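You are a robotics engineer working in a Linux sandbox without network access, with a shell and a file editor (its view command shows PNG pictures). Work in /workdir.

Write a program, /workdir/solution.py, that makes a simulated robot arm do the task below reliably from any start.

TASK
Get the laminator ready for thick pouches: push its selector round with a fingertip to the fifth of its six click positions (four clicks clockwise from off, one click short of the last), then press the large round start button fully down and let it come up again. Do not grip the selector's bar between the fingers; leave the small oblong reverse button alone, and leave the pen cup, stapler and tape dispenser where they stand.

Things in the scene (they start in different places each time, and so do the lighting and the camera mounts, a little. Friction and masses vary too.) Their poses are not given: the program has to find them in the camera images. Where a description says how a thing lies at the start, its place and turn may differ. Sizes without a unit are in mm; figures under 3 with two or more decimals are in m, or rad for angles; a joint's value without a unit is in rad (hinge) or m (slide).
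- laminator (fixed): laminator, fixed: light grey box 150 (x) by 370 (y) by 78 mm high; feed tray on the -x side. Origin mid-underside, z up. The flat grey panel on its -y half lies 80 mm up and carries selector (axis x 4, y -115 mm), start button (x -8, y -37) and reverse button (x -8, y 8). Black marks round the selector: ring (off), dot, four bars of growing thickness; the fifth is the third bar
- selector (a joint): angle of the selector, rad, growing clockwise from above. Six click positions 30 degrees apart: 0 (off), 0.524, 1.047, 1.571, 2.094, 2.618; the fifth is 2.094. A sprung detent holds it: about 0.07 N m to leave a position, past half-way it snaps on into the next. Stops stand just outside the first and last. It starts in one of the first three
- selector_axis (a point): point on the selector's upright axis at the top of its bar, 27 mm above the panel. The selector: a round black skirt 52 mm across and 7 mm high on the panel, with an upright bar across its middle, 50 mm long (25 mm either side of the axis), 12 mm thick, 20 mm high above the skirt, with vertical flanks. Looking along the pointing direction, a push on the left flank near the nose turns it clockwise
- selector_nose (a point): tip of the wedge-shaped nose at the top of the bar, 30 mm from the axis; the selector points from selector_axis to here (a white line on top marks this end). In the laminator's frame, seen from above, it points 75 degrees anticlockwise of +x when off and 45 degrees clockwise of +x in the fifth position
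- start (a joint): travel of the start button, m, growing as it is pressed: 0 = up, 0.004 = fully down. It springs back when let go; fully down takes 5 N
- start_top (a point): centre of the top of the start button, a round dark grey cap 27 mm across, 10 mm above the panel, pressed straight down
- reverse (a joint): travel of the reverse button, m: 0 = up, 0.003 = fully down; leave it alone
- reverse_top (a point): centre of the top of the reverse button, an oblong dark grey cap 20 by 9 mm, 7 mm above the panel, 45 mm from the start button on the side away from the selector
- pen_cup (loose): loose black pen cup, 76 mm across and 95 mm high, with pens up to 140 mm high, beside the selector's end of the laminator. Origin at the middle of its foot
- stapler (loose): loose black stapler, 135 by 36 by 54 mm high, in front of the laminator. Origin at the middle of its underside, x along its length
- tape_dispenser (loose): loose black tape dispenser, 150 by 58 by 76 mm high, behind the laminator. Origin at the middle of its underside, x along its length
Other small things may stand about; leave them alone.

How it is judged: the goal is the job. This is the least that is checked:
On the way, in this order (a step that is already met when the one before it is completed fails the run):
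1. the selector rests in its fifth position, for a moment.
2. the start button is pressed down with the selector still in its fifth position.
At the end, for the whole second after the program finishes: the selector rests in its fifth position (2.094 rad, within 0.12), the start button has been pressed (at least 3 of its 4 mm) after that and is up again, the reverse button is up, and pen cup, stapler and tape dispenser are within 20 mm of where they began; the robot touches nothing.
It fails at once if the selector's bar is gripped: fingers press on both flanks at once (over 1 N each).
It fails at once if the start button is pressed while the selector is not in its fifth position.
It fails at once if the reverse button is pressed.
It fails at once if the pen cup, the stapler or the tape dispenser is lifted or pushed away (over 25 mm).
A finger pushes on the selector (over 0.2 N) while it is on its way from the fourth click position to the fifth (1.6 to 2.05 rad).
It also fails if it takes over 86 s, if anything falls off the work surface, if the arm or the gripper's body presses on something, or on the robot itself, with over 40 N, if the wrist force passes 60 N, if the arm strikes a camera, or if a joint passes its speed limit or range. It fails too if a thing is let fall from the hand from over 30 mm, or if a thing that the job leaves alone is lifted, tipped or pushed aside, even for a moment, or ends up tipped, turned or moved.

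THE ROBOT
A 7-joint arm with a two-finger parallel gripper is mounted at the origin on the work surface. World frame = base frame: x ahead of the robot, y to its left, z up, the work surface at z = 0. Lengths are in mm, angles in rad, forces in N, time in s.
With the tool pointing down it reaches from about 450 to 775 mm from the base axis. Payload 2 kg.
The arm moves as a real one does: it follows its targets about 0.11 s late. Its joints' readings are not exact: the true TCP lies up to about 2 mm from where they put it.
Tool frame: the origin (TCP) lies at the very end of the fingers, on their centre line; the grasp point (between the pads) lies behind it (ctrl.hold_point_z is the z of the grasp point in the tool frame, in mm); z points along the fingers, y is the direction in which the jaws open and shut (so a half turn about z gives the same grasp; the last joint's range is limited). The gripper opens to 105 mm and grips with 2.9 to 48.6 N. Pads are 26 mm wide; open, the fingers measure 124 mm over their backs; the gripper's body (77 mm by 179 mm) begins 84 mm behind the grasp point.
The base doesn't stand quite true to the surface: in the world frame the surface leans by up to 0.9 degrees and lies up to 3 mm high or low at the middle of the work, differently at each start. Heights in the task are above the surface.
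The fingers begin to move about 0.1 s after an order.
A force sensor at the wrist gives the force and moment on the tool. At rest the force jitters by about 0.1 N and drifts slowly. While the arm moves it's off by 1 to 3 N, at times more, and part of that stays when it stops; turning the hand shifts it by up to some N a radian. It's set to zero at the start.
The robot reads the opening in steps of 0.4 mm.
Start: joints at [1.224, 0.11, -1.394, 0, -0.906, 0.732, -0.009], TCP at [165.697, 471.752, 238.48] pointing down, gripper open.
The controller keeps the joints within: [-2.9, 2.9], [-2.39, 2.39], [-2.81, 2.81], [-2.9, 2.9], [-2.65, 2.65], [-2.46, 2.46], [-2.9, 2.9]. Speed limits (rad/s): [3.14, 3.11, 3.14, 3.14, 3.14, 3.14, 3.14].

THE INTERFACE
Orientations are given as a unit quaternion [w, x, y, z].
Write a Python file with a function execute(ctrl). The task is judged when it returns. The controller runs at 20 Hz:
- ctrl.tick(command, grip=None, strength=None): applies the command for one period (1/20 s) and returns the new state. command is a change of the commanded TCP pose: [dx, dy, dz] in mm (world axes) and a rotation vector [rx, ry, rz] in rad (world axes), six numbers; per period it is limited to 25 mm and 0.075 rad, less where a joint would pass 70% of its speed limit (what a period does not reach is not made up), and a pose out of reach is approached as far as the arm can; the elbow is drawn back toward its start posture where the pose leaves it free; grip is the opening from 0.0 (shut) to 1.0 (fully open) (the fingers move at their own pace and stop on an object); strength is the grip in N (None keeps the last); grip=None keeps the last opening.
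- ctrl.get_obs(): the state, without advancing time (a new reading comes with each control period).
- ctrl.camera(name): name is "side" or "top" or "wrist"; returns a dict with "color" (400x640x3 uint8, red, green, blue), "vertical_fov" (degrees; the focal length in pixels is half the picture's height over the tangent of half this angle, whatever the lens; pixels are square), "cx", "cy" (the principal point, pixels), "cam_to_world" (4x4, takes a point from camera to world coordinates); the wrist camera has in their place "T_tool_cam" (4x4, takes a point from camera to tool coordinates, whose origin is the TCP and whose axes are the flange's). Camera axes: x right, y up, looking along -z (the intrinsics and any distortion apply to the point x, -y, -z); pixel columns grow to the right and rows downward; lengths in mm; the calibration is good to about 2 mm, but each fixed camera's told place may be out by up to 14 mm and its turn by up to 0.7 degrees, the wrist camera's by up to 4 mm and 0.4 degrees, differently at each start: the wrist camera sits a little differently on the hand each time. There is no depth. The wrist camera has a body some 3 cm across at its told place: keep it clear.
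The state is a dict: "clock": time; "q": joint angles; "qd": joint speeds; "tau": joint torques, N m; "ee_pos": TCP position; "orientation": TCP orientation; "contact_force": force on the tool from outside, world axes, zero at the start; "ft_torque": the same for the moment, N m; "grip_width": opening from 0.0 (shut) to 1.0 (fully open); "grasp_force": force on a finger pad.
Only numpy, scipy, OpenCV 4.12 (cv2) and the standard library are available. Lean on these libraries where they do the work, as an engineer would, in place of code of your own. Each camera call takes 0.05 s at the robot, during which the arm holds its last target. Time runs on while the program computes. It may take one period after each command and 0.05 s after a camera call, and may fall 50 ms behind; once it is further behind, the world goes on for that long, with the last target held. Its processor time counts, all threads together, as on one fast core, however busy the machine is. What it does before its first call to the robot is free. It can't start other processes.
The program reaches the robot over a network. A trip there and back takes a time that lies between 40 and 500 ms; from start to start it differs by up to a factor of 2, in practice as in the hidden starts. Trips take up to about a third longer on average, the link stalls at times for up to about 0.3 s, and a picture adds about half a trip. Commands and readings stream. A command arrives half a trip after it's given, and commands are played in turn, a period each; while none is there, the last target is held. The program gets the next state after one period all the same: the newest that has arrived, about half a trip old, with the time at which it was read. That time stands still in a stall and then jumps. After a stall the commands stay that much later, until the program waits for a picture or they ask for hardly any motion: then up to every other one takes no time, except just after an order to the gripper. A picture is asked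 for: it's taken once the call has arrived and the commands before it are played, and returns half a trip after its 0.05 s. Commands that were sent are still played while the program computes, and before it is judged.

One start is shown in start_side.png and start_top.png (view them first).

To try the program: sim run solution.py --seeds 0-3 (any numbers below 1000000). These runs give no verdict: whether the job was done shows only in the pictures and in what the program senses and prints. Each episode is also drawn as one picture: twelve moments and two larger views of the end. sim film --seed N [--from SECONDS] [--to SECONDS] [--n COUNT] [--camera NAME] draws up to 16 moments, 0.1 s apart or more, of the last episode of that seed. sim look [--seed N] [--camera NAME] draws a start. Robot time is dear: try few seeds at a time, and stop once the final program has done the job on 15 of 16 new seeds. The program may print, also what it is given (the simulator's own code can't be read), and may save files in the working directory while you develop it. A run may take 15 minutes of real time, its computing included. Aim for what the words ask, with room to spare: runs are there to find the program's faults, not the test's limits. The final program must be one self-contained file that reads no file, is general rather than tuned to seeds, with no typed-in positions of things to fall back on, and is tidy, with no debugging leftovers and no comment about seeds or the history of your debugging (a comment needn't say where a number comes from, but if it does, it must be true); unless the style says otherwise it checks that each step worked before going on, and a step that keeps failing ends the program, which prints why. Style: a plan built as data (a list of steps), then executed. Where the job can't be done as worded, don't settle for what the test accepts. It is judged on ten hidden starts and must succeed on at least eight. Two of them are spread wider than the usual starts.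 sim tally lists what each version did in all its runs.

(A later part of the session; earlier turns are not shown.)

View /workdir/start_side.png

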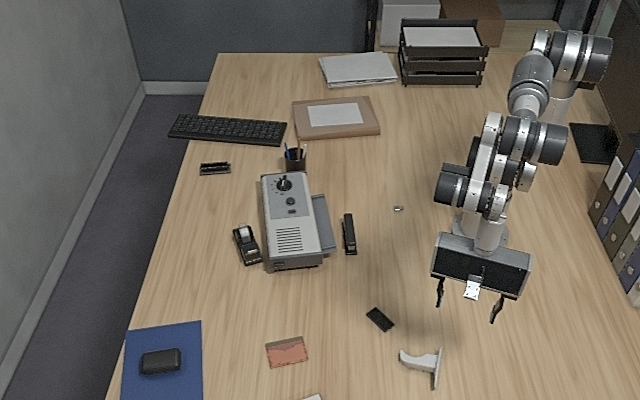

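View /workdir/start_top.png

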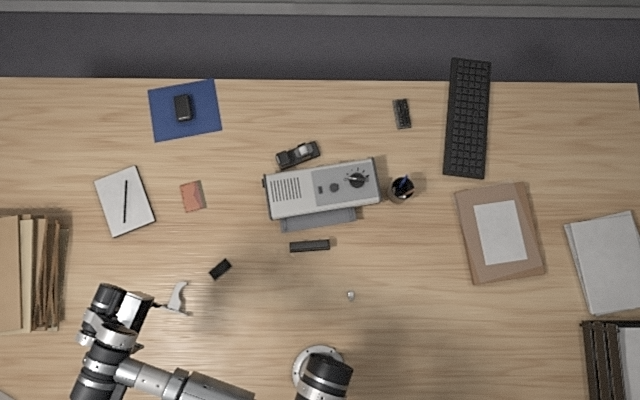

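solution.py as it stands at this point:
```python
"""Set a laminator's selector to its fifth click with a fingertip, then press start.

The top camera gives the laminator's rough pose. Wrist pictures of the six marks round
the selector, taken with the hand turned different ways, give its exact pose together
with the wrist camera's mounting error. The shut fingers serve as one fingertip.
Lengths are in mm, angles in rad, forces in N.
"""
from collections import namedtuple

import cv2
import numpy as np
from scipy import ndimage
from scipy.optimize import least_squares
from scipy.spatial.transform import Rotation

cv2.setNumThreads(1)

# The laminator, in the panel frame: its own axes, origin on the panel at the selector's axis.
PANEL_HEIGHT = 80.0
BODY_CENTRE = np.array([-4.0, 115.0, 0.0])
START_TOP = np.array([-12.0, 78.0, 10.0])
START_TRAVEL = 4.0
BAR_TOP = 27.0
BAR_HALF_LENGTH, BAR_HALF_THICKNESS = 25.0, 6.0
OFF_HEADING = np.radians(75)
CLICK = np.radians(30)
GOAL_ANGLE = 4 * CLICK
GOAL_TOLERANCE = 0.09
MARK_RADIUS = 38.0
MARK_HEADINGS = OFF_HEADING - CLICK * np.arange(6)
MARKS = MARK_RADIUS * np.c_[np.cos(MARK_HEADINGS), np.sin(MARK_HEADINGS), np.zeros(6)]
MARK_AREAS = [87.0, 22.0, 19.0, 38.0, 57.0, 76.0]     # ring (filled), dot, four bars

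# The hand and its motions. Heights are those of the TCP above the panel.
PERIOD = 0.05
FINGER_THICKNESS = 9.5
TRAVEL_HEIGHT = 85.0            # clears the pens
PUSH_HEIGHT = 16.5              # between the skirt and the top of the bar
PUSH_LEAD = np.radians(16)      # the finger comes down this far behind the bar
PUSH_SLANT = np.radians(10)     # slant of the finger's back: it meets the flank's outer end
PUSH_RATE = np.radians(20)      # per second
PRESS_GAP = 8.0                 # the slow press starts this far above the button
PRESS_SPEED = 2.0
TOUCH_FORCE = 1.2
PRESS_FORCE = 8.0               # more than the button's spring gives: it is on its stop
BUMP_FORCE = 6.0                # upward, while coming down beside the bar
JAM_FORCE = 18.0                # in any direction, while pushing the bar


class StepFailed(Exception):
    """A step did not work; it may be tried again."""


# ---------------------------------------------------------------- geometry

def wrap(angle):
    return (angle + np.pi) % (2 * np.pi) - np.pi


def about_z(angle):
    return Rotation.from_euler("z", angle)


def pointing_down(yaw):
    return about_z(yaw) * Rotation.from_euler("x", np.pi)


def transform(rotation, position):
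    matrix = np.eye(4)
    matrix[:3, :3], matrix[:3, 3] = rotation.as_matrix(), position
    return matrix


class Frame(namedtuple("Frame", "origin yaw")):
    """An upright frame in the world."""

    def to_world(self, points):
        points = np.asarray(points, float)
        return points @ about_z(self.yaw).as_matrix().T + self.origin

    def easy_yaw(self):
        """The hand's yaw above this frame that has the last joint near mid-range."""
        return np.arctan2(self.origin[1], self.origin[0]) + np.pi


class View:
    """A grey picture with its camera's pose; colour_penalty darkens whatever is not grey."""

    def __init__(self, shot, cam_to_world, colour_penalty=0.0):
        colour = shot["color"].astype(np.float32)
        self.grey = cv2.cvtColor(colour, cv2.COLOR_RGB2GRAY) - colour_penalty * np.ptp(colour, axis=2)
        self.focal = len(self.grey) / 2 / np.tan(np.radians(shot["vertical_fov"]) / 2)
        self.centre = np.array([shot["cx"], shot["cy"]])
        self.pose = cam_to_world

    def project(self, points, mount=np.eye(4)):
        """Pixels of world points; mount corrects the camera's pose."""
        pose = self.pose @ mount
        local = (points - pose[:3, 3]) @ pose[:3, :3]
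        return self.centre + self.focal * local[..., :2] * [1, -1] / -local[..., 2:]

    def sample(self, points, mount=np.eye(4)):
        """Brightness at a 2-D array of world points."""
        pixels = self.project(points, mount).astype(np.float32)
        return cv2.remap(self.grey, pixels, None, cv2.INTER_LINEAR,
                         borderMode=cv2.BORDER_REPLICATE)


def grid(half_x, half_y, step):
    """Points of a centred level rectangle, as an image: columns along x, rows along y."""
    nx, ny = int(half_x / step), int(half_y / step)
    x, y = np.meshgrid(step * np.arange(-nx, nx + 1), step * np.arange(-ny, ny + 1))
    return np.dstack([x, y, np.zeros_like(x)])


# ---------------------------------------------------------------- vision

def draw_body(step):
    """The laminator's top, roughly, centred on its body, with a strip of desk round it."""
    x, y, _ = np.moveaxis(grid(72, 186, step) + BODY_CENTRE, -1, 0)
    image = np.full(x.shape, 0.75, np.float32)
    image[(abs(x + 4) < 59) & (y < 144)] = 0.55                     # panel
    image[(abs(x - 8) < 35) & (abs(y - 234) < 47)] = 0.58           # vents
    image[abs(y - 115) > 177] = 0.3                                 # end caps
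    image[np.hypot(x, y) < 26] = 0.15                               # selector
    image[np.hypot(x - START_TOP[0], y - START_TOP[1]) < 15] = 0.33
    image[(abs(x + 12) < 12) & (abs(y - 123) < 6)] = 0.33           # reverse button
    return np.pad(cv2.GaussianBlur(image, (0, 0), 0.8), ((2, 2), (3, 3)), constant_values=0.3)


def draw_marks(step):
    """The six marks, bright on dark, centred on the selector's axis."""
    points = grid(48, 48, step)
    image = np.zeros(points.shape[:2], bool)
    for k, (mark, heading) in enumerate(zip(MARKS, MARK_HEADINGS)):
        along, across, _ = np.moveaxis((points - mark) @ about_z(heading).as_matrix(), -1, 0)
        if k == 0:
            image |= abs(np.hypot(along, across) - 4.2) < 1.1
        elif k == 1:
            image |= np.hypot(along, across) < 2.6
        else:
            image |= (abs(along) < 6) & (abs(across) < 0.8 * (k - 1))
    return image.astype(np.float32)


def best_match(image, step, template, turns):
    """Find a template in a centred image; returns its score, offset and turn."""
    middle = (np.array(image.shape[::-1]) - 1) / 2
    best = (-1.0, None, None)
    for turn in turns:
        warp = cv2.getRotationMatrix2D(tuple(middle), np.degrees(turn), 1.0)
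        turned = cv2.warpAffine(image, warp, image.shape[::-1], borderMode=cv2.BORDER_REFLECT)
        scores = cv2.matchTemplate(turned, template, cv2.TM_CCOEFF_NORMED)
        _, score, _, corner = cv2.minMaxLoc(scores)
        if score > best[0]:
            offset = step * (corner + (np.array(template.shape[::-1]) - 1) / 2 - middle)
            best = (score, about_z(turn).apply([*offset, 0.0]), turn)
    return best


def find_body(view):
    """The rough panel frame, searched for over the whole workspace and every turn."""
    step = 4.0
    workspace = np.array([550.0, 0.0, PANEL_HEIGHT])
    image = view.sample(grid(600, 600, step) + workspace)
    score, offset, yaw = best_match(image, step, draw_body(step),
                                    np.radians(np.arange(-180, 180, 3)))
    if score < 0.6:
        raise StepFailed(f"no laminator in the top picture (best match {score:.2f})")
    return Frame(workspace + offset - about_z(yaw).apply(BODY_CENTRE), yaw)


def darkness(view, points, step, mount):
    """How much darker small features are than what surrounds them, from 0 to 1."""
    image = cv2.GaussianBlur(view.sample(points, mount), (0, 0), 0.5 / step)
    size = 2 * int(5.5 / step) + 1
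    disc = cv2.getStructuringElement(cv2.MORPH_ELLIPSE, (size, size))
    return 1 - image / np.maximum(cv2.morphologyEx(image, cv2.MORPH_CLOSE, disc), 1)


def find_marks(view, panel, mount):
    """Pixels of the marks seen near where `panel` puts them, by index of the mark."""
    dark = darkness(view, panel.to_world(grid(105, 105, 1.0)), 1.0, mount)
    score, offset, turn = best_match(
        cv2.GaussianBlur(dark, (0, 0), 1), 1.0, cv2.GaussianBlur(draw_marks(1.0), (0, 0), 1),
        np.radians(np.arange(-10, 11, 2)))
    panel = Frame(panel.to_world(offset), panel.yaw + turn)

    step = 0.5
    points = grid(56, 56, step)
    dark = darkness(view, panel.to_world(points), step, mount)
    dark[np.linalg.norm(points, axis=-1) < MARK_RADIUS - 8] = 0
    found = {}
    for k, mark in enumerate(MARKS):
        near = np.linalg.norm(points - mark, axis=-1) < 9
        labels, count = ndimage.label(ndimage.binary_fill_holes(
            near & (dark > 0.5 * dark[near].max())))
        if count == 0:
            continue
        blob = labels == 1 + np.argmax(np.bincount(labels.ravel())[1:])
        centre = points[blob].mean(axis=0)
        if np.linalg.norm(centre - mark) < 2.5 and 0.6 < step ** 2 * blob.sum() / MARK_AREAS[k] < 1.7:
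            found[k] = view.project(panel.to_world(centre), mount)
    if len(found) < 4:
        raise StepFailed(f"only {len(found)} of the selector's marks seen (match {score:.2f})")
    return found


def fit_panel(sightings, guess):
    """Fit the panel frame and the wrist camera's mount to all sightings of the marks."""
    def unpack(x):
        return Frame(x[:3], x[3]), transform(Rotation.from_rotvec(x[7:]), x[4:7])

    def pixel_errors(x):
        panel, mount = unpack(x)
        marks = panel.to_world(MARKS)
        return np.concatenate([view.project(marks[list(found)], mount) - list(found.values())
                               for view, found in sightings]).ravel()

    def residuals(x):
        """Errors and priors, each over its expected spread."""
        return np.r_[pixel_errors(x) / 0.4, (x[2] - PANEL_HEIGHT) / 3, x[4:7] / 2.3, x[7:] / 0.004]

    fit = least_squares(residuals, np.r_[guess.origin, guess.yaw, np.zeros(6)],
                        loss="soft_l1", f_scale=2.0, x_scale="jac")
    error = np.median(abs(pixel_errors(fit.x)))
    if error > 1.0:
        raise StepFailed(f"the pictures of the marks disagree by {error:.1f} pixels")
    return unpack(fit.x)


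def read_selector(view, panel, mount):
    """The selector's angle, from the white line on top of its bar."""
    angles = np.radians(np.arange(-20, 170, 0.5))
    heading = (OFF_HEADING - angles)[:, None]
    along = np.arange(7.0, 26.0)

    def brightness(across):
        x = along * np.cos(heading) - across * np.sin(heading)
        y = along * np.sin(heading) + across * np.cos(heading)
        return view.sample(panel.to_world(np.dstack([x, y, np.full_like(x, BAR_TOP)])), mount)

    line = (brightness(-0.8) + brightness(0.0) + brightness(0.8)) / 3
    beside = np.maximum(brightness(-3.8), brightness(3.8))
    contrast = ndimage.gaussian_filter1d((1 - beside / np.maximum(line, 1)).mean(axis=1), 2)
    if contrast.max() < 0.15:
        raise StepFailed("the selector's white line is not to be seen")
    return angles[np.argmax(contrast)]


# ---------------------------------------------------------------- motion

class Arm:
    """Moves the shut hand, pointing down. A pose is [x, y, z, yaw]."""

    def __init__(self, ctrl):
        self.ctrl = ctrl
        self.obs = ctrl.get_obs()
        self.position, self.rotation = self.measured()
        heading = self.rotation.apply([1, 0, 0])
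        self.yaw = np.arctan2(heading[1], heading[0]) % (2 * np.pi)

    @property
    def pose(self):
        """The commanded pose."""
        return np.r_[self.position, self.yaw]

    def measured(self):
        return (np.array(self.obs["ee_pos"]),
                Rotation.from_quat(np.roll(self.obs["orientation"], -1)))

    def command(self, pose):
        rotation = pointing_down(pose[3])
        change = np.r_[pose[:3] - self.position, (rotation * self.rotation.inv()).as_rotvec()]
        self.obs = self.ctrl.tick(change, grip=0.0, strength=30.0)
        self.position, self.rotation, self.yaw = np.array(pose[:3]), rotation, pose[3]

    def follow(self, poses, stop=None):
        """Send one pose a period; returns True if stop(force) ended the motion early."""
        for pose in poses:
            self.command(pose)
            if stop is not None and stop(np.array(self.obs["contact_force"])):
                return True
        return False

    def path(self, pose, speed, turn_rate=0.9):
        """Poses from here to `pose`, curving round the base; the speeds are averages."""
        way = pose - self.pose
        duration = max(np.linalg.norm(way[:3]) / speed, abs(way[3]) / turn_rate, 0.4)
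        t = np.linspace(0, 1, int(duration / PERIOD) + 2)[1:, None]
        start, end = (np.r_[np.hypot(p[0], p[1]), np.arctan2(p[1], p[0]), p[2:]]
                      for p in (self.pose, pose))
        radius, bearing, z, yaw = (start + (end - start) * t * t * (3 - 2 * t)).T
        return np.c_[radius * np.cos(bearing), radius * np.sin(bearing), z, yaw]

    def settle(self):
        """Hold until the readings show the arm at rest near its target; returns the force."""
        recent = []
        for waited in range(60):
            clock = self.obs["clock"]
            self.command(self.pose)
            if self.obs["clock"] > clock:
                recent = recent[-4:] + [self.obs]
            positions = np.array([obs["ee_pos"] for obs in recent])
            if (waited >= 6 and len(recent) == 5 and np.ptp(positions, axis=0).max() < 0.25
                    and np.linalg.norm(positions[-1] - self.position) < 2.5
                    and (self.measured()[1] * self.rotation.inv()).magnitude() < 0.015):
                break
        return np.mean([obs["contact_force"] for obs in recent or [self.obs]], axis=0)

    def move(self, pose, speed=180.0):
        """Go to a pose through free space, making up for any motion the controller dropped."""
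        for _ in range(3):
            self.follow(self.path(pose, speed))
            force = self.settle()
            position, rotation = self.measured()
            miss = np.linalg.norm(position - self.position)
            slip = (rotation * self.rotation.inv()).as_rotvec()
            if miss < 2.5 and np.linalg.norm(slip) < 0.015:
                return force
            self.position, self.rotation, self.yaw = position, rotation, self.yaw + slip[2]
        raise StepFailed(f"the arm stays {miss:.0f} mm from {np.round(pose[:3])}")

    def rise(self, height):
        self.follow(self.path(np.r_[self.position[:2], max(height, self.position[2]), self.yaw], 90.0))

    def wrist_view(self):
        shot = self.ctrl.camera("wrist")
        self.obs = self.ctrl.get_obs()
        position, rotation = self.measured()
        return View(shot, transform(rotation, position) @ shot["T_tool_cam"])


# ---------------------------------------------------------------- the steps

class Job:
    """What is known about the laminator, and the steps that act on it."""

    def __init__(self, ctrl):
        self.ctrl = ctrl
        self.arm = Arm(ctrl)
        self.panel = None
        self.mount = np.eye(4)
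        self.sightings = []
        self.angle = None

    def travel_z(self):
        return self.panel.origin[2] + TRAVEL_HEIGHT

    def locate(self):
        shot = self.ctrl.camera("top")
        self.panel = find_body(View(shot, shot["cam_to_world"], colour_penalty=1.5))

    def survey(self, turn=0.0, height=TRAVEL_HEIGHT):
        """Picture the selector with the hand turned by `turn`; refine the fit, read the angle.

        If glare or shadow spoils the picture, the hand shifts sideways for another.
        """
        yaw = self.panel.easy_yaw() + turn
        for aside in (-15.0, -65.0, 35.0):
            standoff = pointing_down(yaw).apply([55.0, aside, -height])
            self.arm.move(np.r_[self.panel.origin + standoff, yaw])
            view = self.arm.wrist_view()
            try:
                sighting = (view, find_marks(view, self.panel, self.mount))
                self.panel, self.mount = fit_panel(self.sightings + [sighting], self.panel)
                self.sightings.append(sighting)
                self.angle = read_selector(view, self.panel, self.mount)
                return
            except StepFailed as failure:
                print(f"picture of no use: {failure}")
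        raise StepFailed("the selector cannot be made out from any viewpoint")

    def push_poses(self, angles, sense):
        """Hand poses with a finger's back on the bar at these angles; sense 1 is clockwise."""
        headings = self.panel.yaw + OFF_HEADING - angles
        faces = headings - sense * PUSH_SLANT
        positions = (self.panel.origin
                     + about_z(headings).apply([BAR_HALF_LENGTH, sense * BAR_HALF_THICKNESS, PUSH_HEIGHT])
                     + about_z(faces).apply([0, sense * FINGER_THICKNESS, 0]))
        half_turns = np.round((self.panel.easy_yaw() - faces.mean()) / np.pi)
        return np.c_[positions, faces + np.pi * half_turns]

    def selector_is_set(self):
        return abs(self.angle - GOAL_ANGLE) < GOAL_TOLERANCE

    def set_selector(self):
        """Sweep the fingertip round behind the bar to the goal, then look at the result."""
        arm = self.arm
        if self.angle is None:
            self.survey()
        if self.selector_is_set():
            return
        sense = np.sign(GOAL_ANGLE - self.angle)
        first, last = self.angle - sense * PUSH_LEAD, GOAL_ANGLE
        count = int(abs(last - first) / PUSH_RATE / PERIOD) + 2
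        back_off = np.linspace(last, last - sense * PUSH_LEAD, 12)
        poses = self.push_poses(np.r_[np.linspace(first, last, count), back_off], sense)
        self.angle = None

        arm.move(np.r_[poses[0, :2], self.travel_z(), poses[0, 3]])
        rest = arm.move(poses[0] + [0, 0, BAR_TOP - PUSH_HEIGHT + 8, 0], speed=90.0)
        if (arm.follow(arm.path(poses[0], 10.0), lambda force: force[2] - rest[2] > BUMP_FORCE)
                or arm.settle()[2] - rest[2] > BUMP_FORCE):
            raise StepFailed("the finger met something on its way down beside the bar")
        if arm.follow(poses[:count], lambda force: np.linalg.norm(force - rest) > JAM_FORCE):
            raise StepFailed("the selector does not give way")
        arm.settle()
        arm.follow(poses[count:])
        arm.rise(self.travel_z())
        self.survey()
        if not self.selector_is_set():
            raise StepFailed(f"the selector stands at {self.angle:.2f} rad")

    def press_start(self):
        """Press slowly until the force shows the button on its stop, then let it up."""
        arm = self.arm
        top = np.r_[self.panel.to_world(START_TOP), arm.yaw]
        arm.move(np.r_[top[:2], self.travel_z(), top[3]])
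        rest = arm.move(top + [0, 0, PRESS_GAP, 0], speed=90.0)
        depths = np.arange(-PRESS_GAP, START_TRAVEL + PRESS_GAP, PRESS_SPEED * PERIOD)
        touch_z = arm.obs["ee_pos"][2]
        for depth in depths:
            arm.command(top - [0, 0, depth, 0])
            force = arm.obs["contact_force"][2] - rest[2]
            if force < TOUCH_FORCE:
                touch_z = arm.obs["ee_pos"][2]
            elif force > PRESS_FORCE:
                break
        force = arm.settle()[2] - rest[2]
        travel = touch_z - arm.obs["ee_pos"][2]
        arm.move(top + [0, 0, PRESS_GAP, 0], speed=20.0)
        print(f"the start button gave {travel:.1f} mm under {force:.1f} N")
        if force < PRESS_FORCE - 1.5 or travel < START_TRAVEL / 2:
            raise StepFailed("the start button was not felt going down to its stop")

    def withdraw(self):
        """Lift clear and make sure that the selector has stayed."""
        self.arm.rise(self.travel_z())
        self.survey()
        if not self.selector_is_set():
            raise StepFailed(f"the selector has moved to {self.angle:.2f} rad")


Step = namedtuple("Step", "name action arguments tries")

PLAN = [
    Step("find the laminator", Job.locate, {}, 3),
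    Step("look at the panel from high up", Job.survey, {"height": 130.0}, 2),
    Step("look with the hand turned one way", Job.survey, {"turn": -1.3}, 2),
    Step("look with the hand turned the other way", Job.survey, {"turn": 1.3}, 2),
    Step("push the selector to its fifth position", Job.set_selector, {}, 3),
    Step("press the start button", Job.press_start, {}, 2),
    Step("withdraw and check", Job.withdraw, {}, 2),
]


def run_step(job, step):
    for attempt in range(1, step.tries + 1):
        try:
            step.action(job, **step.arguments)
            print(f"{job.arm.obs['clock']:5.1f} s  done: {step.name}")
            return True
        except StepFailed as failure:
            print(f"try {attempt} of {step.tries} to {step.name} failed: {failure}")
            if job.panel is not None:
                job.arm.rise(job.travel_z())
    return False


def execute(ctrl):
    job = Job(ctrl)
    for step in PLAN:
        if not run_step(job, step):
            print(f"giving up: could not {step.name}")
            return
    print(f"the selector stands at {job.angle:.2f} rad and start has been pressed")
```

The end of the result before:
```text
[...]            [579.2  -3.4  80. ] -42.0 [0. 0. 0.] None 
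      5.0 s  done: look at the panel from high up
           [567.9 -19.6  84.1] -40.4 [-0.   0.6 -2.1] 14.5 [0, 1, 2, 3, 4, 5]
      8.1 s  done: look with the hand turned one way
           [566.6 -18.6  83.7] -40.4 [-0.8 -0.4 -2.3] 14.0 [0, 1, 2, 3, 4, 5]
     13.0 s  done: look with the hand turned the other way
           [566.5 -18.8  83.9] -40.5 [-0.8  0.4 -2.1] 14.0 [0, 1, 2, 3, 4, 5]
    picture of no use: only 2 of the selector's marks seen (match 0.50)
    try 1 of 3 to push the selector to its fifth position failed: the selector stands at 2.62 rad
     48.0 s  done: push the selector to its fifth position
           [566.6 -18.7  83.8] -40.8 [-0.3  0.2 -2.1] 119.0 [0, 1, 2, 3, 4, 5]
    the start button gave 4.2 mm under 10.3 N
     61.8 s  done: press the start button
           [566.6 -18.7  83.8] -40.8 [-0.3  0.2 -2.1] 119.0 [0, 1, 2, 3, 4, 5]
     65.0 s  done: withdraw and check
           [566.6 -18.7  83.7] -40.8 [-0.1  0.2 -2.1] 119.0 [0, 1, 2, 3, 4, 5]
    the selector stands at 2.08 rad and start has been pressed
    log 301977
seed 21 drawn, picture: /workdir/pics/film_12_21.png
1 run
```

```bash
cd /workdir; python3 -c "
import pickle,cv2,numpy as np
log,shots,J=pickle.load(open('d/r301977.pkl','rb'))
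im=[cv2.resize(s[1]['color'][40:240,190:440,::-1],None,fx=2.2,fy=2.2,interpolation=cv2.INTER_CUBIC) for s in shots[1:7]]
cv2.imwrite('m.png',np.vstack([np.hstack(im[:3]),np.hstack(im[3:])]))"; python3 sm.py 1 >/dev/null; python3 -c "
import pickle,cv2,numpy as np
log,shots,J=pickle.load(open('d/r301977.pkl','rb'))
im=[cv2.resize(s[1]['color'][40:240,190:440,::-1],None,fx=2.2,fy=2.2,interpolation=cv2.INTER_CUBIC) for s in shots[1:7]]
cv2.imwrite('m.png',np.vstack([np.hstack(im[:3]),np.hstack(im[3:])]))"
```

View /workdir/m.png

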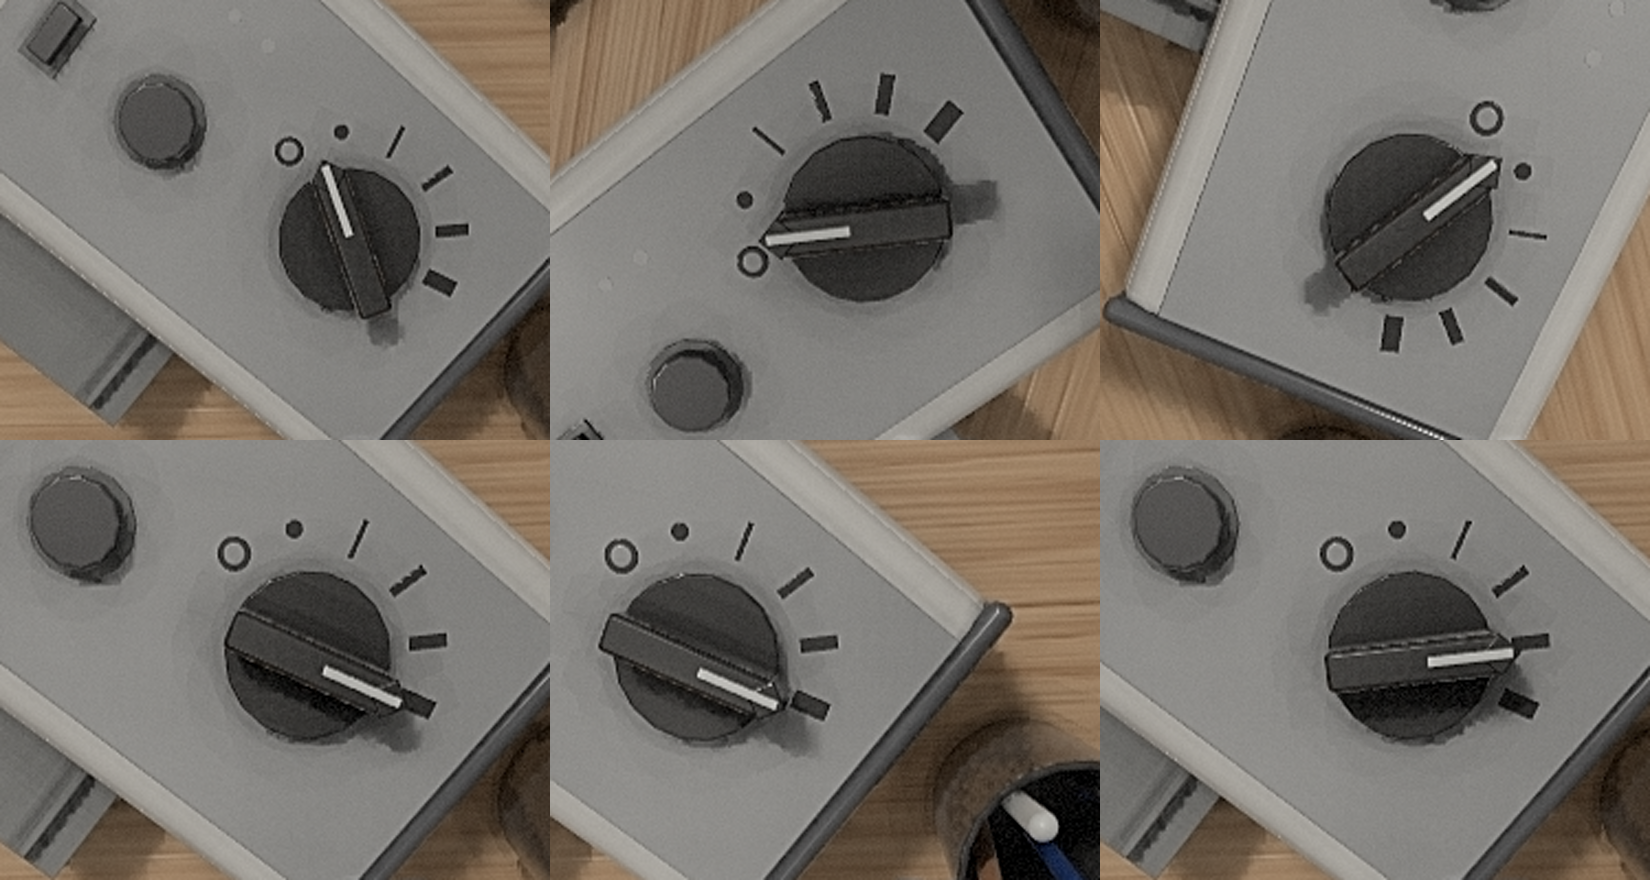

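```bash
cd /workdir; cat > off.py <<'E'
import pickle,glob,numpy as np,time,solution as S
from solution import *
rng=np.random.default_rng(0);N=[];SC=[];bm=S.best_match
def b2(*a,**k):
    r=bm(*a,**k);SC.append(r[0]);return r
S.best_match=b2;E=[];t=time.time()
for f in sorted(glob.glob('d/r*.pkl')):
    log,shots,J=pickle.load(open(f,'rb'));P=Frame(J[-1][1],J[-1][2])
    for n,c,o in shots[1:]:
        v=View(c,transform(Rotation.from_quat(np.roll(o['orientation'],-1)),o['ee_pos'])@c['T_tool_cam'])
        for k in range(4):
            G=Frame(P.origin+rng.uniform(-1,1,3)*[35,35,6],P.yaw+rng.uniform(-.07,.07))
            try:
                m=find_marks(v,G,np.eye(4));N.append(len(m));E.append(abs(v.project(P.to_world(MARKS),J[-1][3])[list(m)]-list(m.values())).max())
            except StepFailed: N.append(0)
print(np.bincount(N),np.percentile(SC,[0,5,50]),np.percentile(E,[50,95,100]),(time.time()-t)/len(N))
E
python3 off.py
python3 - <<'E'
s=open('solution.py').read()
def rep(a,b):
    global s
    assert a in s,a
    s=s.replace(a,b)
rep('''"""How much darker small features are than what surrounds them, from 0 to 1."""''','''"""How much darker small features are than their ground; dark ground counts for little."""''')
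rep('''    return 1 - image / np.maximum(cv2.morphologyEx(image, cv2.MORPH_CLOSE, disc), 1)
''','''    ground = cv2.morphologyEx(image, cv2.MORPH_CLOSE, disc)
    usual = max(float(np.median(ground)), 1.0)
    return (1 - image / np.maximum(ground, 1)) * np.minimum(ground / usual, 1) ** 2
''')
rep('''    score, offset, turn = best_match(
        cv2.GaussianBlur(dark, (0, 0), 1), 1.0, cv2.GaussianBlur(draw_marks(1.0), (0, 0), 1),
        np.radians(np.arange(-10, 11, 2)))
''','''    dark, template = (cv2.GaussianBlur(image, (0, 0), 1) for image in (dark, draw_marks(1.0)))
    score, offset, turn = best_match(dark, 1.0, template, np.radians(np.arange(-10, 11, 2)))
''')
open('solution.py','w').write(s)
E
python3 off.py
```

```text
[  3   0   0   0   0  23 182] [0.48372912 0.49723107 0.59878245] [1.09229901 2.86902546 3.50451893] 0.07345646275923802
[  0   0   0   0   1  51 156] [0.72251058 0.75462    0.87913242] [1.1213545  2.75961514 3.42937674] 0.07573016675618979
```

```bash
cd /workdir; cat > off2.py <<'E'
import pickle,glob,numpy as np
from solution import *
np.set_printoptions(precision=2,suppress=True,linewidth=200)
for f in sorted(glob.glob('d/r*.pkl')):
    log,shots,J=pickle.load(open(f,'rb'));P=find_body(View(shots[0][1],shots[0][1]['cam_to_world'],1.5));M=np.eye(4);S=[];e=[];A=[]
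    for n,c,o in shots[1:]:
        v=View(c,transform(Rotation.from_quat(np.roll(o['orientation'],-1)),o['ee_pos'])@c['T_tool_cam'])
        S.append((v,find_marks(v,P,M)));P,M=fit_panel(S,P);A.append(np.degrees(read_selector(v,P,M)))
        e.append(np.median(abs(np.concatenate([w.project(P.to_world(MARKS)[list(m)],M)-list(m.values()) for w,m in S]))))
    print(f,np.array(e),np.array(A),P.origin-J[-1][1])
E
python3 off2.py
```

```text
d/r240418.pkl [0.25 0.2  0.22 0.16 0.14] [ 58.5  59.   58.5 118.5 119. ] [ 0.01 -0.02  0.14]
d/r243760.pkl [0.13 0.19 0.12 0.12 0.15] [ 59.   59.5  61.  118.5 118.5] [-0.03  0.14  0.6 ]
d/r253708.pkl [0.05 0.04 0.06 0.09 0.1 ] [ 29.5  29.   29.5 121.5 121.5] [ 0.   -0.04  0.33]
d/r260325.pkl [0.05 0.1  0.08 0.1  0.12] [ 61.   61.5  61.  120.5 120.5] [ 0.   -0.06  0.46]
d/r260448.pkl [0.11 0.13 0.11 0.1  0.11] [ 32.5  33.5  32.5 120.5 120.5] [ 0.08 -0.09  0.33]
d/r262024.pkl [0.07 0.07 0.08 0.09 0.1 ] [ 60.5  60.   60.5 119.  119. ] [ 0.   -0.03  0.24]
d/r264808.pkl [0.04 0.14 0.12 0.12 0.13] [  0.    0.   -0.5 120.  120. ] [ 0.09  0.11 -0.35]
d/r280075.pkl [0.16 0.19 0.17 0.12 0.11] [  1.    0.    0.  120.5 120.5] [ 0.01 -0.01  0.56]
d/r301977.pkl [0.06 0.1  0.12 0.19 0.18 0.17 0.17] [ 14.   14.5  14.  150.  150.  119.5 119.5] [ 0.02 -0.03 -0.27]
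d/r303114.pkl [0.19 0.21 0.16 0.15 0.12] [  1.5   2.    0.  119.5 120. ] [ 0.04 -0.13  0.58]
```

```bash
cd /workdir; sed -n '15,50p;255,440p' solution.py; awk 'length>105' solution.py; sim run solution.py --seeds 1000-1007 | grep -v "done:"
```

```text

cv2.setNumThreads(1)

# The laminator, in the panel frame: its own axes, origin on the panel at the selector's axis.
PANEL_HEIGHT = 80.0
BODY_CENTRE = np.array([-4.0, 115.0, 0.0])
START_TOP = np.array([-12.0, 78.0, 10.0])
START_TRAVEL = 4.0
BAR_TOP = 27.0
BAR_HALF_LENGTH, BAR_HALF_THICKNESS = 25.0, 6.0
OFF_HEADING = np.radians(75)
CLICK = np.radians(30)
GOAL_ANGLE = 4 * CLICK
GOAL_TOLERANCE = 0.09
MARK_RADIUS = 38.0
MARK_HEADINGS = OFF_HEADING - CLICK * np.arange(6)
MARKS = MARK_RADIUS * np.c_[np.cos(MARK_HEADINGS), np.sin(MARK_HEADINGS), np.zeros(6)]
MARK_AREAS = [87.0, 22.0, 19.0, 38.0, 57.0, 76.0]     # ring (filled), dot, four bars

# The hand and its motions. Heights are those of the TCP above the panel.
PERIOD = 0.05
FINGER_THICKNESS = 9.5
TRAVEL_HEIGHT = 85.0            # clears the pens
PUSH_HEIGHT = 16.5              # between the skirt and the top of the bar
PUSH_LEAD = np.radians(16)      # the finger comes down this far behind the bar
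PUSH_SLANT = np.radians(10)     # slant of the finger's back: it meets the flank's outer end
PUSH_RATE = np.radians(20)      # per second
PRESS_GAP = 8.0                 # the slow press starts this far above the button
PRESS_SPEED = 2.0
TOUCH_FORCE = 1.2
PRESS_FORCE = 8.0               # more than the button's spring gives: it is on its stop
BUMP_FORCE = 6.0                # upward, while coming down beside the bar
JAM_FORCE = 18.0                # in any direction, while pushing the bar


class StepFailed(Exception):
    """Moves the shut hand, pointing down. A pose is [x, y, z, yaw]."""

    def __init__(self, ctrl):
        self.ctrl = ctrl
        self.obs = ctrl.get_obs()
        self.position, self.rotation = self.measured()
        heading = self.rotation.apply([1, 0, 0])
        self.yaw = np.arctan2(heading[1], heading[0]) % (2 * np.pi)

    @property
    def pose(self):
        """The commanded pose."""
        return np.r_[self.position, self.yaw]

    def measured(self):
        return (np.array(self.obs["ee_pos"]),
                Rotation.from_quat(np.roll(self.obs["orientation"], -1)))

    def command(self, pose):
        rotation = pointing_down(pose[3])
        change = np.r_[pose[:3] - self.position, (rotation * self.rotation.inv()).as_rotvec()]
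        self.obs = self.ctrl.tick(change, grip=0.0, strength=30.0)
        self.position, self.rotation, self.yaw = np.array(pose[:3]), rotation, pose[3]

    def follow(self, poses, stop=None):
        """Send one pose a period; returns True if stop(force) ended the motion early."""
        for pose in poses:
            self.command(pose)
            if stop is not None and stop(np.array(self.obs["contact_force"])):
                return True
        return False

    def path(self, pose, speed, turn_rate=0.9):
        """Poses from here to `pose`, curving round the base; the speeds are averages."""
        way = pose - self.pose
        duration = max(np.linalg.norm(way[:3]) / speed, abs(way[3]) / turn_rate, 0.4)
        t = np.linspace(0, 1, int(duration / PERIOD) + 2)[1:, None]
        start, end = (np.r_[np.hypot(p[0], p[1]), np.arctan2(p[1], p[0]), p[2:]]
                      for p in (self.pose, pose))
        radius, bearing, z, yaw = (start + (end - start) * t * t * (3 - 2 * t)).T
        return np.c_[radius * np.cos(bearing), radius * np.sin(bearing), z, yaw]

    def settle(self):
        """Hold until the readings show the arm at rest near its target; returns the force."""
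        recent = []
        for waited in range(60):
            clock = self.obs["clock"]
            self.command(self.pose)
            if self.obs["clock"] > clock:
                recent = recent[-4:] + [self.obs]
            positions = np.array([obs["ee_pos"] for obs in recent])
            if (waited >= 6 and len(recent) == 5 and np.ptp(positions, axis=0).max() < 0.25
                    and np.linalg.norm(positions[-1] - self.position) < 2.5
                    and (self.measured()[1] * self.rotation.inv()).magnitude() < 0.015):
                break
        return np.mean([obs["contact_force"] for obs in recent or [self.obs]], axis=0)

    def move(self, pose, speed=180.0):
        """Go to a pose through free space, making up for any motion the controller dropped."""
        for _ in range(3):
            self.follow(self.path(pose, speed))
            force = self.settle()
            position, rotation = self.measured()
            miss = np.linalg.norm(position - self.position)
            slip = (rotation * self.rotation.inv()).as_rotvec()
            if miss < 2.5 and np.linalg.norm(slip) < 0.015:
                return force
            self.position, self.rotation, self.yaw = position, rotation, self.yaw + slip[2]
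        raise StepFailed(f"the arm stays {miss:.0f} mm from {np.round(pose[:3])}")

    def rise(self, height):
        self.follow(self.path(np.r_[self.position[:2], max(height, self.position[2]), self.yaw], 90.0))

    def wrist_view(self):
        shot = self.ctrl.camera("wrist")
        self.obs = self.ctrl.get_obs()
        position, rotation = self.measured()
        return View(shot, transform(rotation, position) @ shot["T_tool_cam"])


# ---------------------------------------------------------------- the steps

class Job:
    """What is known about the laminator, and the steps that act on it."""

    def __init__(self, ctrl):
        self.ctrl = ctrl
        self.arm = Arm(ctrl)
        self.panel = None
        self.mount = np.eye(4)
        self.sightings = []
        self.angle = None

    def travel_z(self):
        return self.panel.origin[2] + TRAVEL_HEIGHT

    def locate(self):
        shot = self.ctrl.camera("top")
        self.panel = find_body(View(shot, shot["cam_to_world"], colour_penalty=1.5))

    def survey(self, turn=0.0, height=TRAVEL_HEIGHT):
        """Picture the selector with the hand turned by `turn`; refine the fit, read the angle.

        If glare or shadow spoils the picture, the hand shifts sideways for another.
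        """
        yaw = self.panel.easy_yaw() + turn
        for aside in (-15.0, -65.0, 35.0):
            standoff = pointing_down(yaw).apply([55.0, aside, -height])
            self.arm.move(np.r_[self.panel.origin + standoff, yaw])
            view = self.arm.wrist_view()
            try:
                sighting = (view, find_marks(view, self.panel, self.mount))
                self.panel, self.mount = fit_panel(self.sightings + [sighting], self.panel)
                self.sightings.append(sighting)
                self.angle = read_selector(view, self.panel, self.mount)
                return
            except StepFailed as failure:
                print(f"picture of no use: {failure}")
        raise StepFailed("the selector cannot be made out from any viewpoint")

    def push_poses(self, angles, sense):
        """Hand poses with a finger's back on the bar at these angles; sense 1 is clockwise."""
        headings = self.panel.yaw + OFF_HEADING - angles
        faces = headings - sense * PUSH_SLANT
        positions = (self.panel.origin
                     + about_z(headings).apply([BAR_HALF_LENGTH, sense * BAR_HALF_THICKNESS, PUSH_HEIGHT])
                     + about_z(faces).apply([0, sense * FINGER_THICKNESS, 0]))
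        half_turns = np.round((self.panel.easy_yaw() - faces.mean()) / np.pi)
        return np.c_[positions, faces + np.pi * half_turns]

    def selector_is_set(self):
        return abs(self.angle - GOAL_ANGLE) < GOAL_TOLERANCE

    def set_selector(self):
        """Sweep the fingertip round behind the bar to the goal, then look at the result."""
        arm = self.arm
        if self.angle is None:
            self.survey()
        if self.selector_is_set():
            return
        sense = np.sign(GOAL_ANGLE - self.angle)
        first, last = self.angle - sense * PUSH_LEAD, GOAL_ANGLE
        count = int(abs(last - first) / PUSH_RATE / PERIOD) + 2
        back_off = np.linspace(last, last - sense * PUSH_LEAD, 12)
        poses = self.push_poses(np.r_[np.linspace(first, last, count), back_off], sense)
        self.angle = None

        arm.move(np.r_[poses[0, :2], self.travel_z(), poses[0, 3]])
        rest = arm.move(poses[0] + [0, 0, BAR_TOP - PUSH_HEIGHT + 8, 0], speed=90.0)
        if (arm.follow(arm.path(poses[0], 10.0), lambda force: force[2] - rest[2] > BUMP_FORCE)
                or arm.settle()[2] - rest[2] > BUMP_FORCE):
            raise StepFailed("the finger met something on its way down beside the bar")
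        if arm.follow(poses[:count], lambda force: np.linalg.norm(force - rest) > JAM_FORCE):
            raise StepFailed("the selector does not give way")
        arm.settle()
        arm.follow(poses[count:])
        arm.rise(self.travel_z())
        self.survey()
        if not self.selector_is_set():
            raise StepFailed(f"the selector stands at {self.angle:.2f} rad")

    def press_start(self):
        """Press slowly until the force shows the button on its stop, then let it up."""
        arm = self.arm
        top = np.r_[self.panel.to_world(START_TOP), arm.yaw]
        arm.move(np.r_[top[:2], self.travel_z(), top[3]])
        rest = arm.move(top + [0, 0, PRESS_GAP, 0], speed=90.0)
        depths = np.arange(-PRESS_GAP, START_TRAVEL + PRESS_GAP, PRESS_SPEED * PERIOD)
        touch_z = arm.obs["ee_pos"][2]
        for depth in depths:
            arm.command(top - [0, 0, depth, 0])
            force = arm.obs["contact_force"][2] - rest[2]
            if force < TOUCH_FORCE:
                touch_z = arm.obs["ee_pos"][2]
            elif force > PRESS_FORCE:
                break
        force = arm.settle()[2] - rest[2]
        travel = touch_z - arm.obs["ee_pos"][2]
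        arm.move(top + [0, 0, PRESS_GAP, 0], speed=20.0)
        print(f"the start button gave {travel:.1f} mm under {force:.1f} N")
        if force < PRESS_FORCE - 1.5 or travel < START_TRAVEL / 2:
            raise StepFailed("the start button was not felt going down to its stop")

    def withdraw(self):
        """Lift clear and make sure that the selector has stayed."""
        self.arm.rise(self.travel_z())
                     + about_z(headings).apply([BAR_HALF_LENGTH, sense * BAR_HALF_THICKNESS, PUSH_HEIGHT])
seed 1000: ran (47.92 s, 0.74 s of it while the program computed)
  peaks (forces smoothed over 0.04 s; joint_speed as a share of its limit): {'wrist_N': 12.78, 'joint_speed': 0.47}
  printed:
    the start button gave 4.1 mm under 11.1 N
    the selector stands at 2.09 rad and start has been pressed
seed 1001: ran (46.47 s, 0.7 s of it while the program computed)
  peaks (forces smoothed over 0.04 s; joint_speed as a share of its limit): {'wrist_N': 11.21, 'joint_speed': 0.46}
  printed:
    the start button gave 4.2 mm under 9.5 N
    the selector stands at 2.08 rad and start has been pressed
seed 1002: ran (51.53 s, 0.69 s of it while the program computed)
  peaks (forces smoothed over 0.04 s; joint_speed as a share of its limit): {'wrist_N': 12.53, 'joint_speed': 0.47}
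  printed:
    the start button gave 4.0 mm under 10.3 N
    the selector stands at 2.09 rad and start has been pressed
seed 1003: ran (45.22 s, 0.6 s of it while the program computed)
  peaks (forces smoothed over 0.04 s; joint_speed as a share of its limit): {'wrist_N': 11.02, 'joint_speed': 0.46}
  printed:
    the start button gave 4.2 mm under 10.6 N
    the selector stands at 2.10 rad and start has been pressed
seed 1004: ran (46.29 s, 0.57 s of it while the program computed)
  peaks (forces smoothed over 0.04 s; joint_speed as a share of its limit): {'wrist_N': 12.42, 'joint_speed': 0.49}
  printed:
    the start button gave 4.2 mm under 10.9 N
    the selector stands at 2.10 rad and start has been pressed
seed 1005: ran (41.85 s, 0.47 s of it while the program computed)
  peaks (forces smoothed over 0.04 s; joint_speed as a share of its limit): {'wrist_N': 12.47, 'joint_speed': 0.5}
  printed:
    the start button gave 4.2 mm under 11.4 N
    the selector stands at 2.11 rad and start has been pressed
seed 1006: ran (43.33 s, 0.47 s of it while the program computed)
  peaks (forces smoothed over 0.04 s; joint_speed as a share of its limit): {'wrist_N': 10.75, 'joint_speed': 0.5}
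  printed:
    the start button gave 4.2 mm under 10.4 N
    the selector stands at 2.12 rad and start has been pressed
seed 1007: ran (46.09 s, 0.66 s of it while the program computed)
  peaks (forces smoothed over 0.04 s; joint_speed as a share of its limit): {'wrist_N': 12.04, 'joint_speed': 0.51}
  printed:
    the start button gave 4.2 mm under 10.5 N
    the selector stands at 2.09 rad and start has been pressed
seed 1000 drawn, picture: /workdir/pics/film_20_1000.png
seed 1001 drawn, picture: /workdir/pics/film_20_1001.png
seed 1002 drawn, picture: /workdir/pics/film_20_1002.png
seed 1003 drawn, picture: /workdir/pics/film_20_1003.png
seed 1004 drawn, picture: /workdir/pics/film_20_1004.png
seed 1005 drawn, picture: /workdir/pics/film_20_1005.png
seed 1006 drawn, picture: /workdir/pics/film_20_1006.png
seed 1007 drawn, picture: /workdir/pics/film_20_1007.png
8 run
```

```bash
cd /workdir; sim run solution.py --seeds 1008-1015 | grep -v "done:" | grep -v drawn; sim tally; python3 -c "
import cv2,glob,numpy as np
im=[cv2.resize(cv2.imread(glob.glob(f'pics/film_*_{s}.png')[0])[675:],None,fx=.42,fy=.42,interpolation=cv2.INTER_AREA) for s in range(1000,1016)]
cv2.imwrite('m.png',np.vstack([np.hstack(im[i:i+4]) for i in range(0,16,4)]))"; cp pics/film_*_1012.png m2.png
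```

View /workdir/m.png

View /workdir/m2.png

```text
seed 1008: ran (46.38 s, 0.39 s of it while the program computed)
  peaks (forces smoothed over 0.04 s; joint_speed as a share of its limit): {'wrist_N': 12.7, 'joint_speed': 0.47}
  printed:
    the start button gave 4.2 mm under 10.4 N
    the selector stands at 2.13 rad and start has been pressed
seed 1009: ran (44.97 s, 0.63 s of it while the program computed)
  peaks (forces smoothed over 0.04 s; joint_speed as a share of its limit): {'wrist_N': 13.72, 'joint_speed': 0.49}
  printed:
    the start button gave 4.2 mm under 11.5 N
    the selector stands at 2.11 rad and start has been pressed
seed 1010: ran (44.18 s, 0.51 s of it while the program computed)
  peaks (forces smoothed over 0.04 s; joint_speed as a share of its limit): {'wrist_N': 13.72, 'joint_speed': 0.47}
  printed:
    the start button gave 4.2 mm under 10.3 N
    the selector stands at 2.08 rad and start has been pressed
seed 1011: ran (47.93 s, 0.83 s of it while the program computed)
  peaks (forces smoothed over 0.04 s; joint_speed as a share of its limit): {'wrist_N': 12.8, 'joint_speed': 0.5}
  printed:
    the start button gave 4.3 mm under 10.6 N
    the selector stands at 2.11 rad and start has been pressed
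seed 1012: ran (45.78 s, 0.47 s of it while the program computed)
  peaks (forces smoothed over 0.04 s; joint_speed as a share of its limit): {'wrist_N': 11.23, 'joint_speed': 0.46}
  printed:
    the start button gave 4.1 mm under 10.4 N
    the selector stands at 2.11 rad and start has been pressed
seed 1013: ran (45.64 s, 0.69 s of it while the program computed)
  peaks (forces smoothed over 0.04 s; joint_speed as a share of its limit): {'wrist_N': 12.68, 'joint_speed': 0.48}
  printed:
    the start button gave 4.2 mm under 10.5 N
    the selector stands at 2.09 rad and start has been pressed
seed 1014: ran (48.01 s, 0.45 s of it while the program computed)
  peaks (forces smoothed over 0.04 s; joint_speed as a share of its limit): {'wrist_N': 17.67, 'joint_speed': 0.46}
  printed:
    the start button gave 4.3 mm under 13.0 N
    the selector stands at 2.09 rad and start has been pressed
seed 1015: ran (46.31 s, 0.66 s of it while the program computed)
  peaks (forces smoothed over 0.04 s; joint_speed as a share of its limit): {'wrist_N': 14.25, 'joint_speed': 0.47}
  printed:
    the start button gave 4.2 mm under 10.6 N
    the selector stands at 2.12 rad and start has been pressed
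8 run
version 1, probe.py: 1 runs, on seeds 1; peak wrist force 0 N, highest fall 0 mm, largest shift of a thing to be left alone 0 mm
version 2, probe.py: 1 runs, on seeds 1; peak wrist force 1 N, highest fall 0 mm, largest shift of a thing to be left alone 0 mm
version 3, dev.py: 1 runs, on seeds 1; peak wrist force 13 N, highest fall 0 mm, largest shift of a thing to be left alone 0 mm
version 4, dev.py: 4 runs, on seeds 2-5; peak wrist force 17 N, highest fall 0 mm, largest shift of a thing to be left alone 0 mm
version 5, dev.py: 4 runs, on seeds 10-11,35,41; peak wrist force 13 N, highest fall 0 mm, largest shift of a thing to be left alone 0 mm
version 6, dev.py: 1 runs, on seeds 21; peak wrist force 11 N, highest fall 0 mm, largest shift of a thing to be left alone 0 mm
version 7, solution.py as it stands: 16 runs, on seeds 1000-1015; peak wrist force 18 N, highest fall 0 mm, largest shift of a thing to be left alone 0 mm
```

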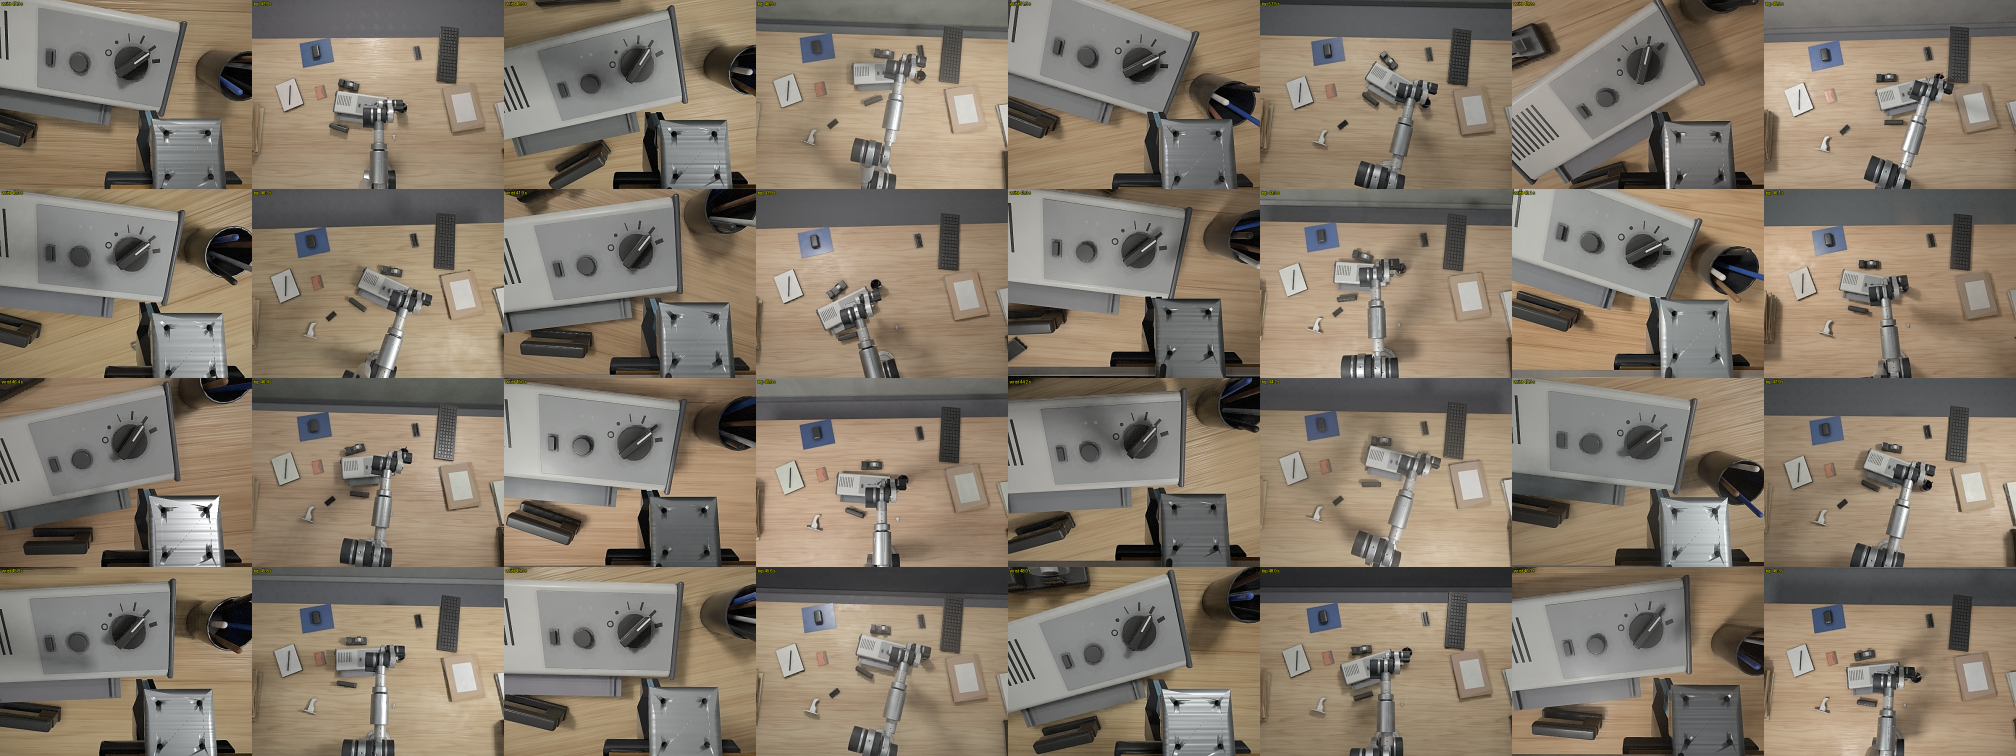

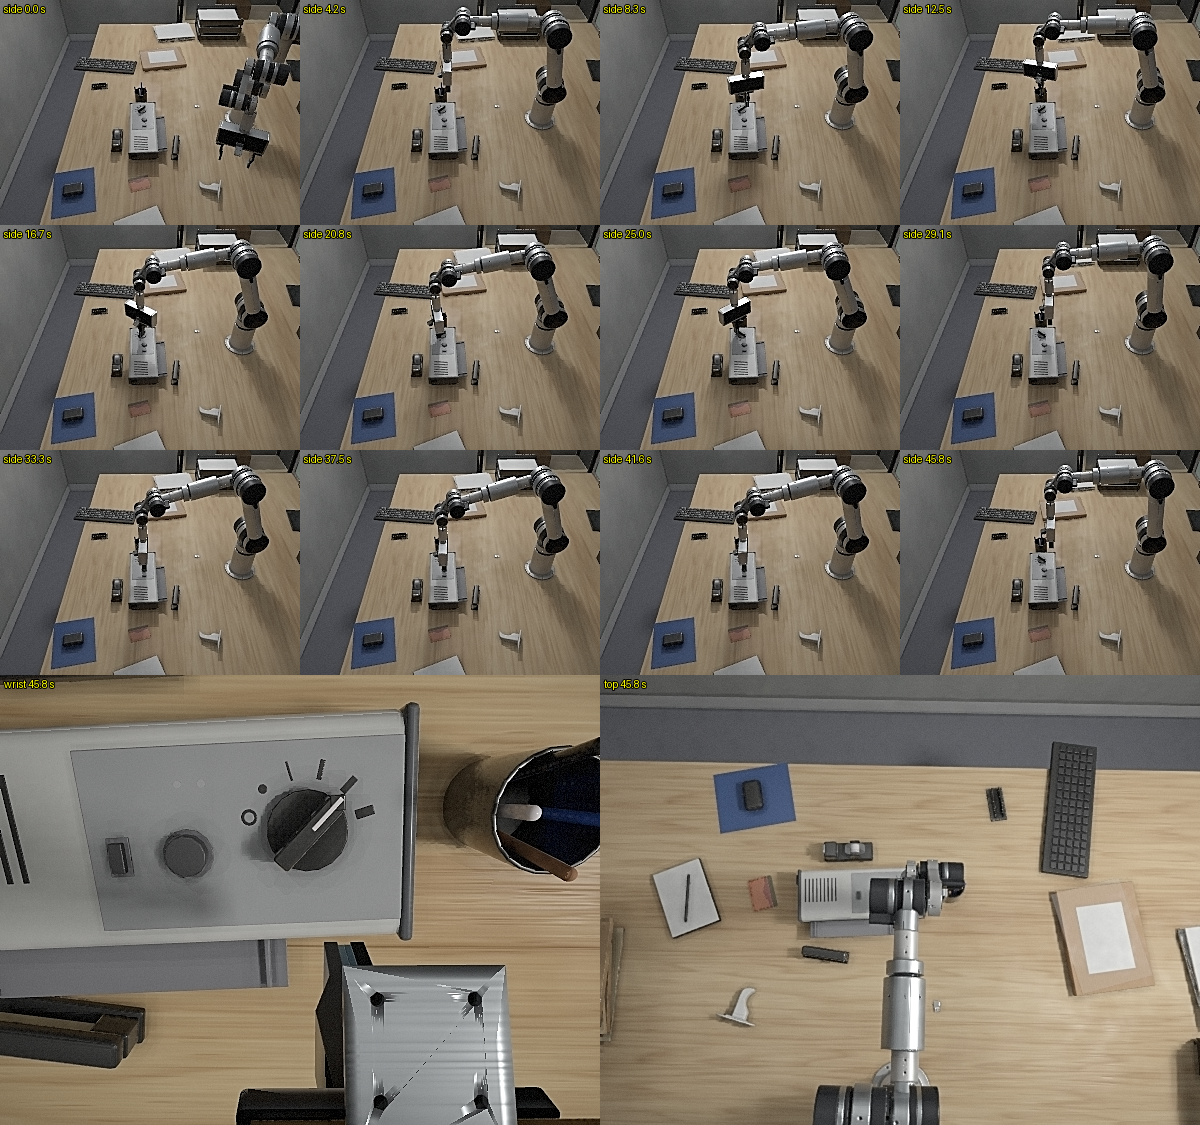

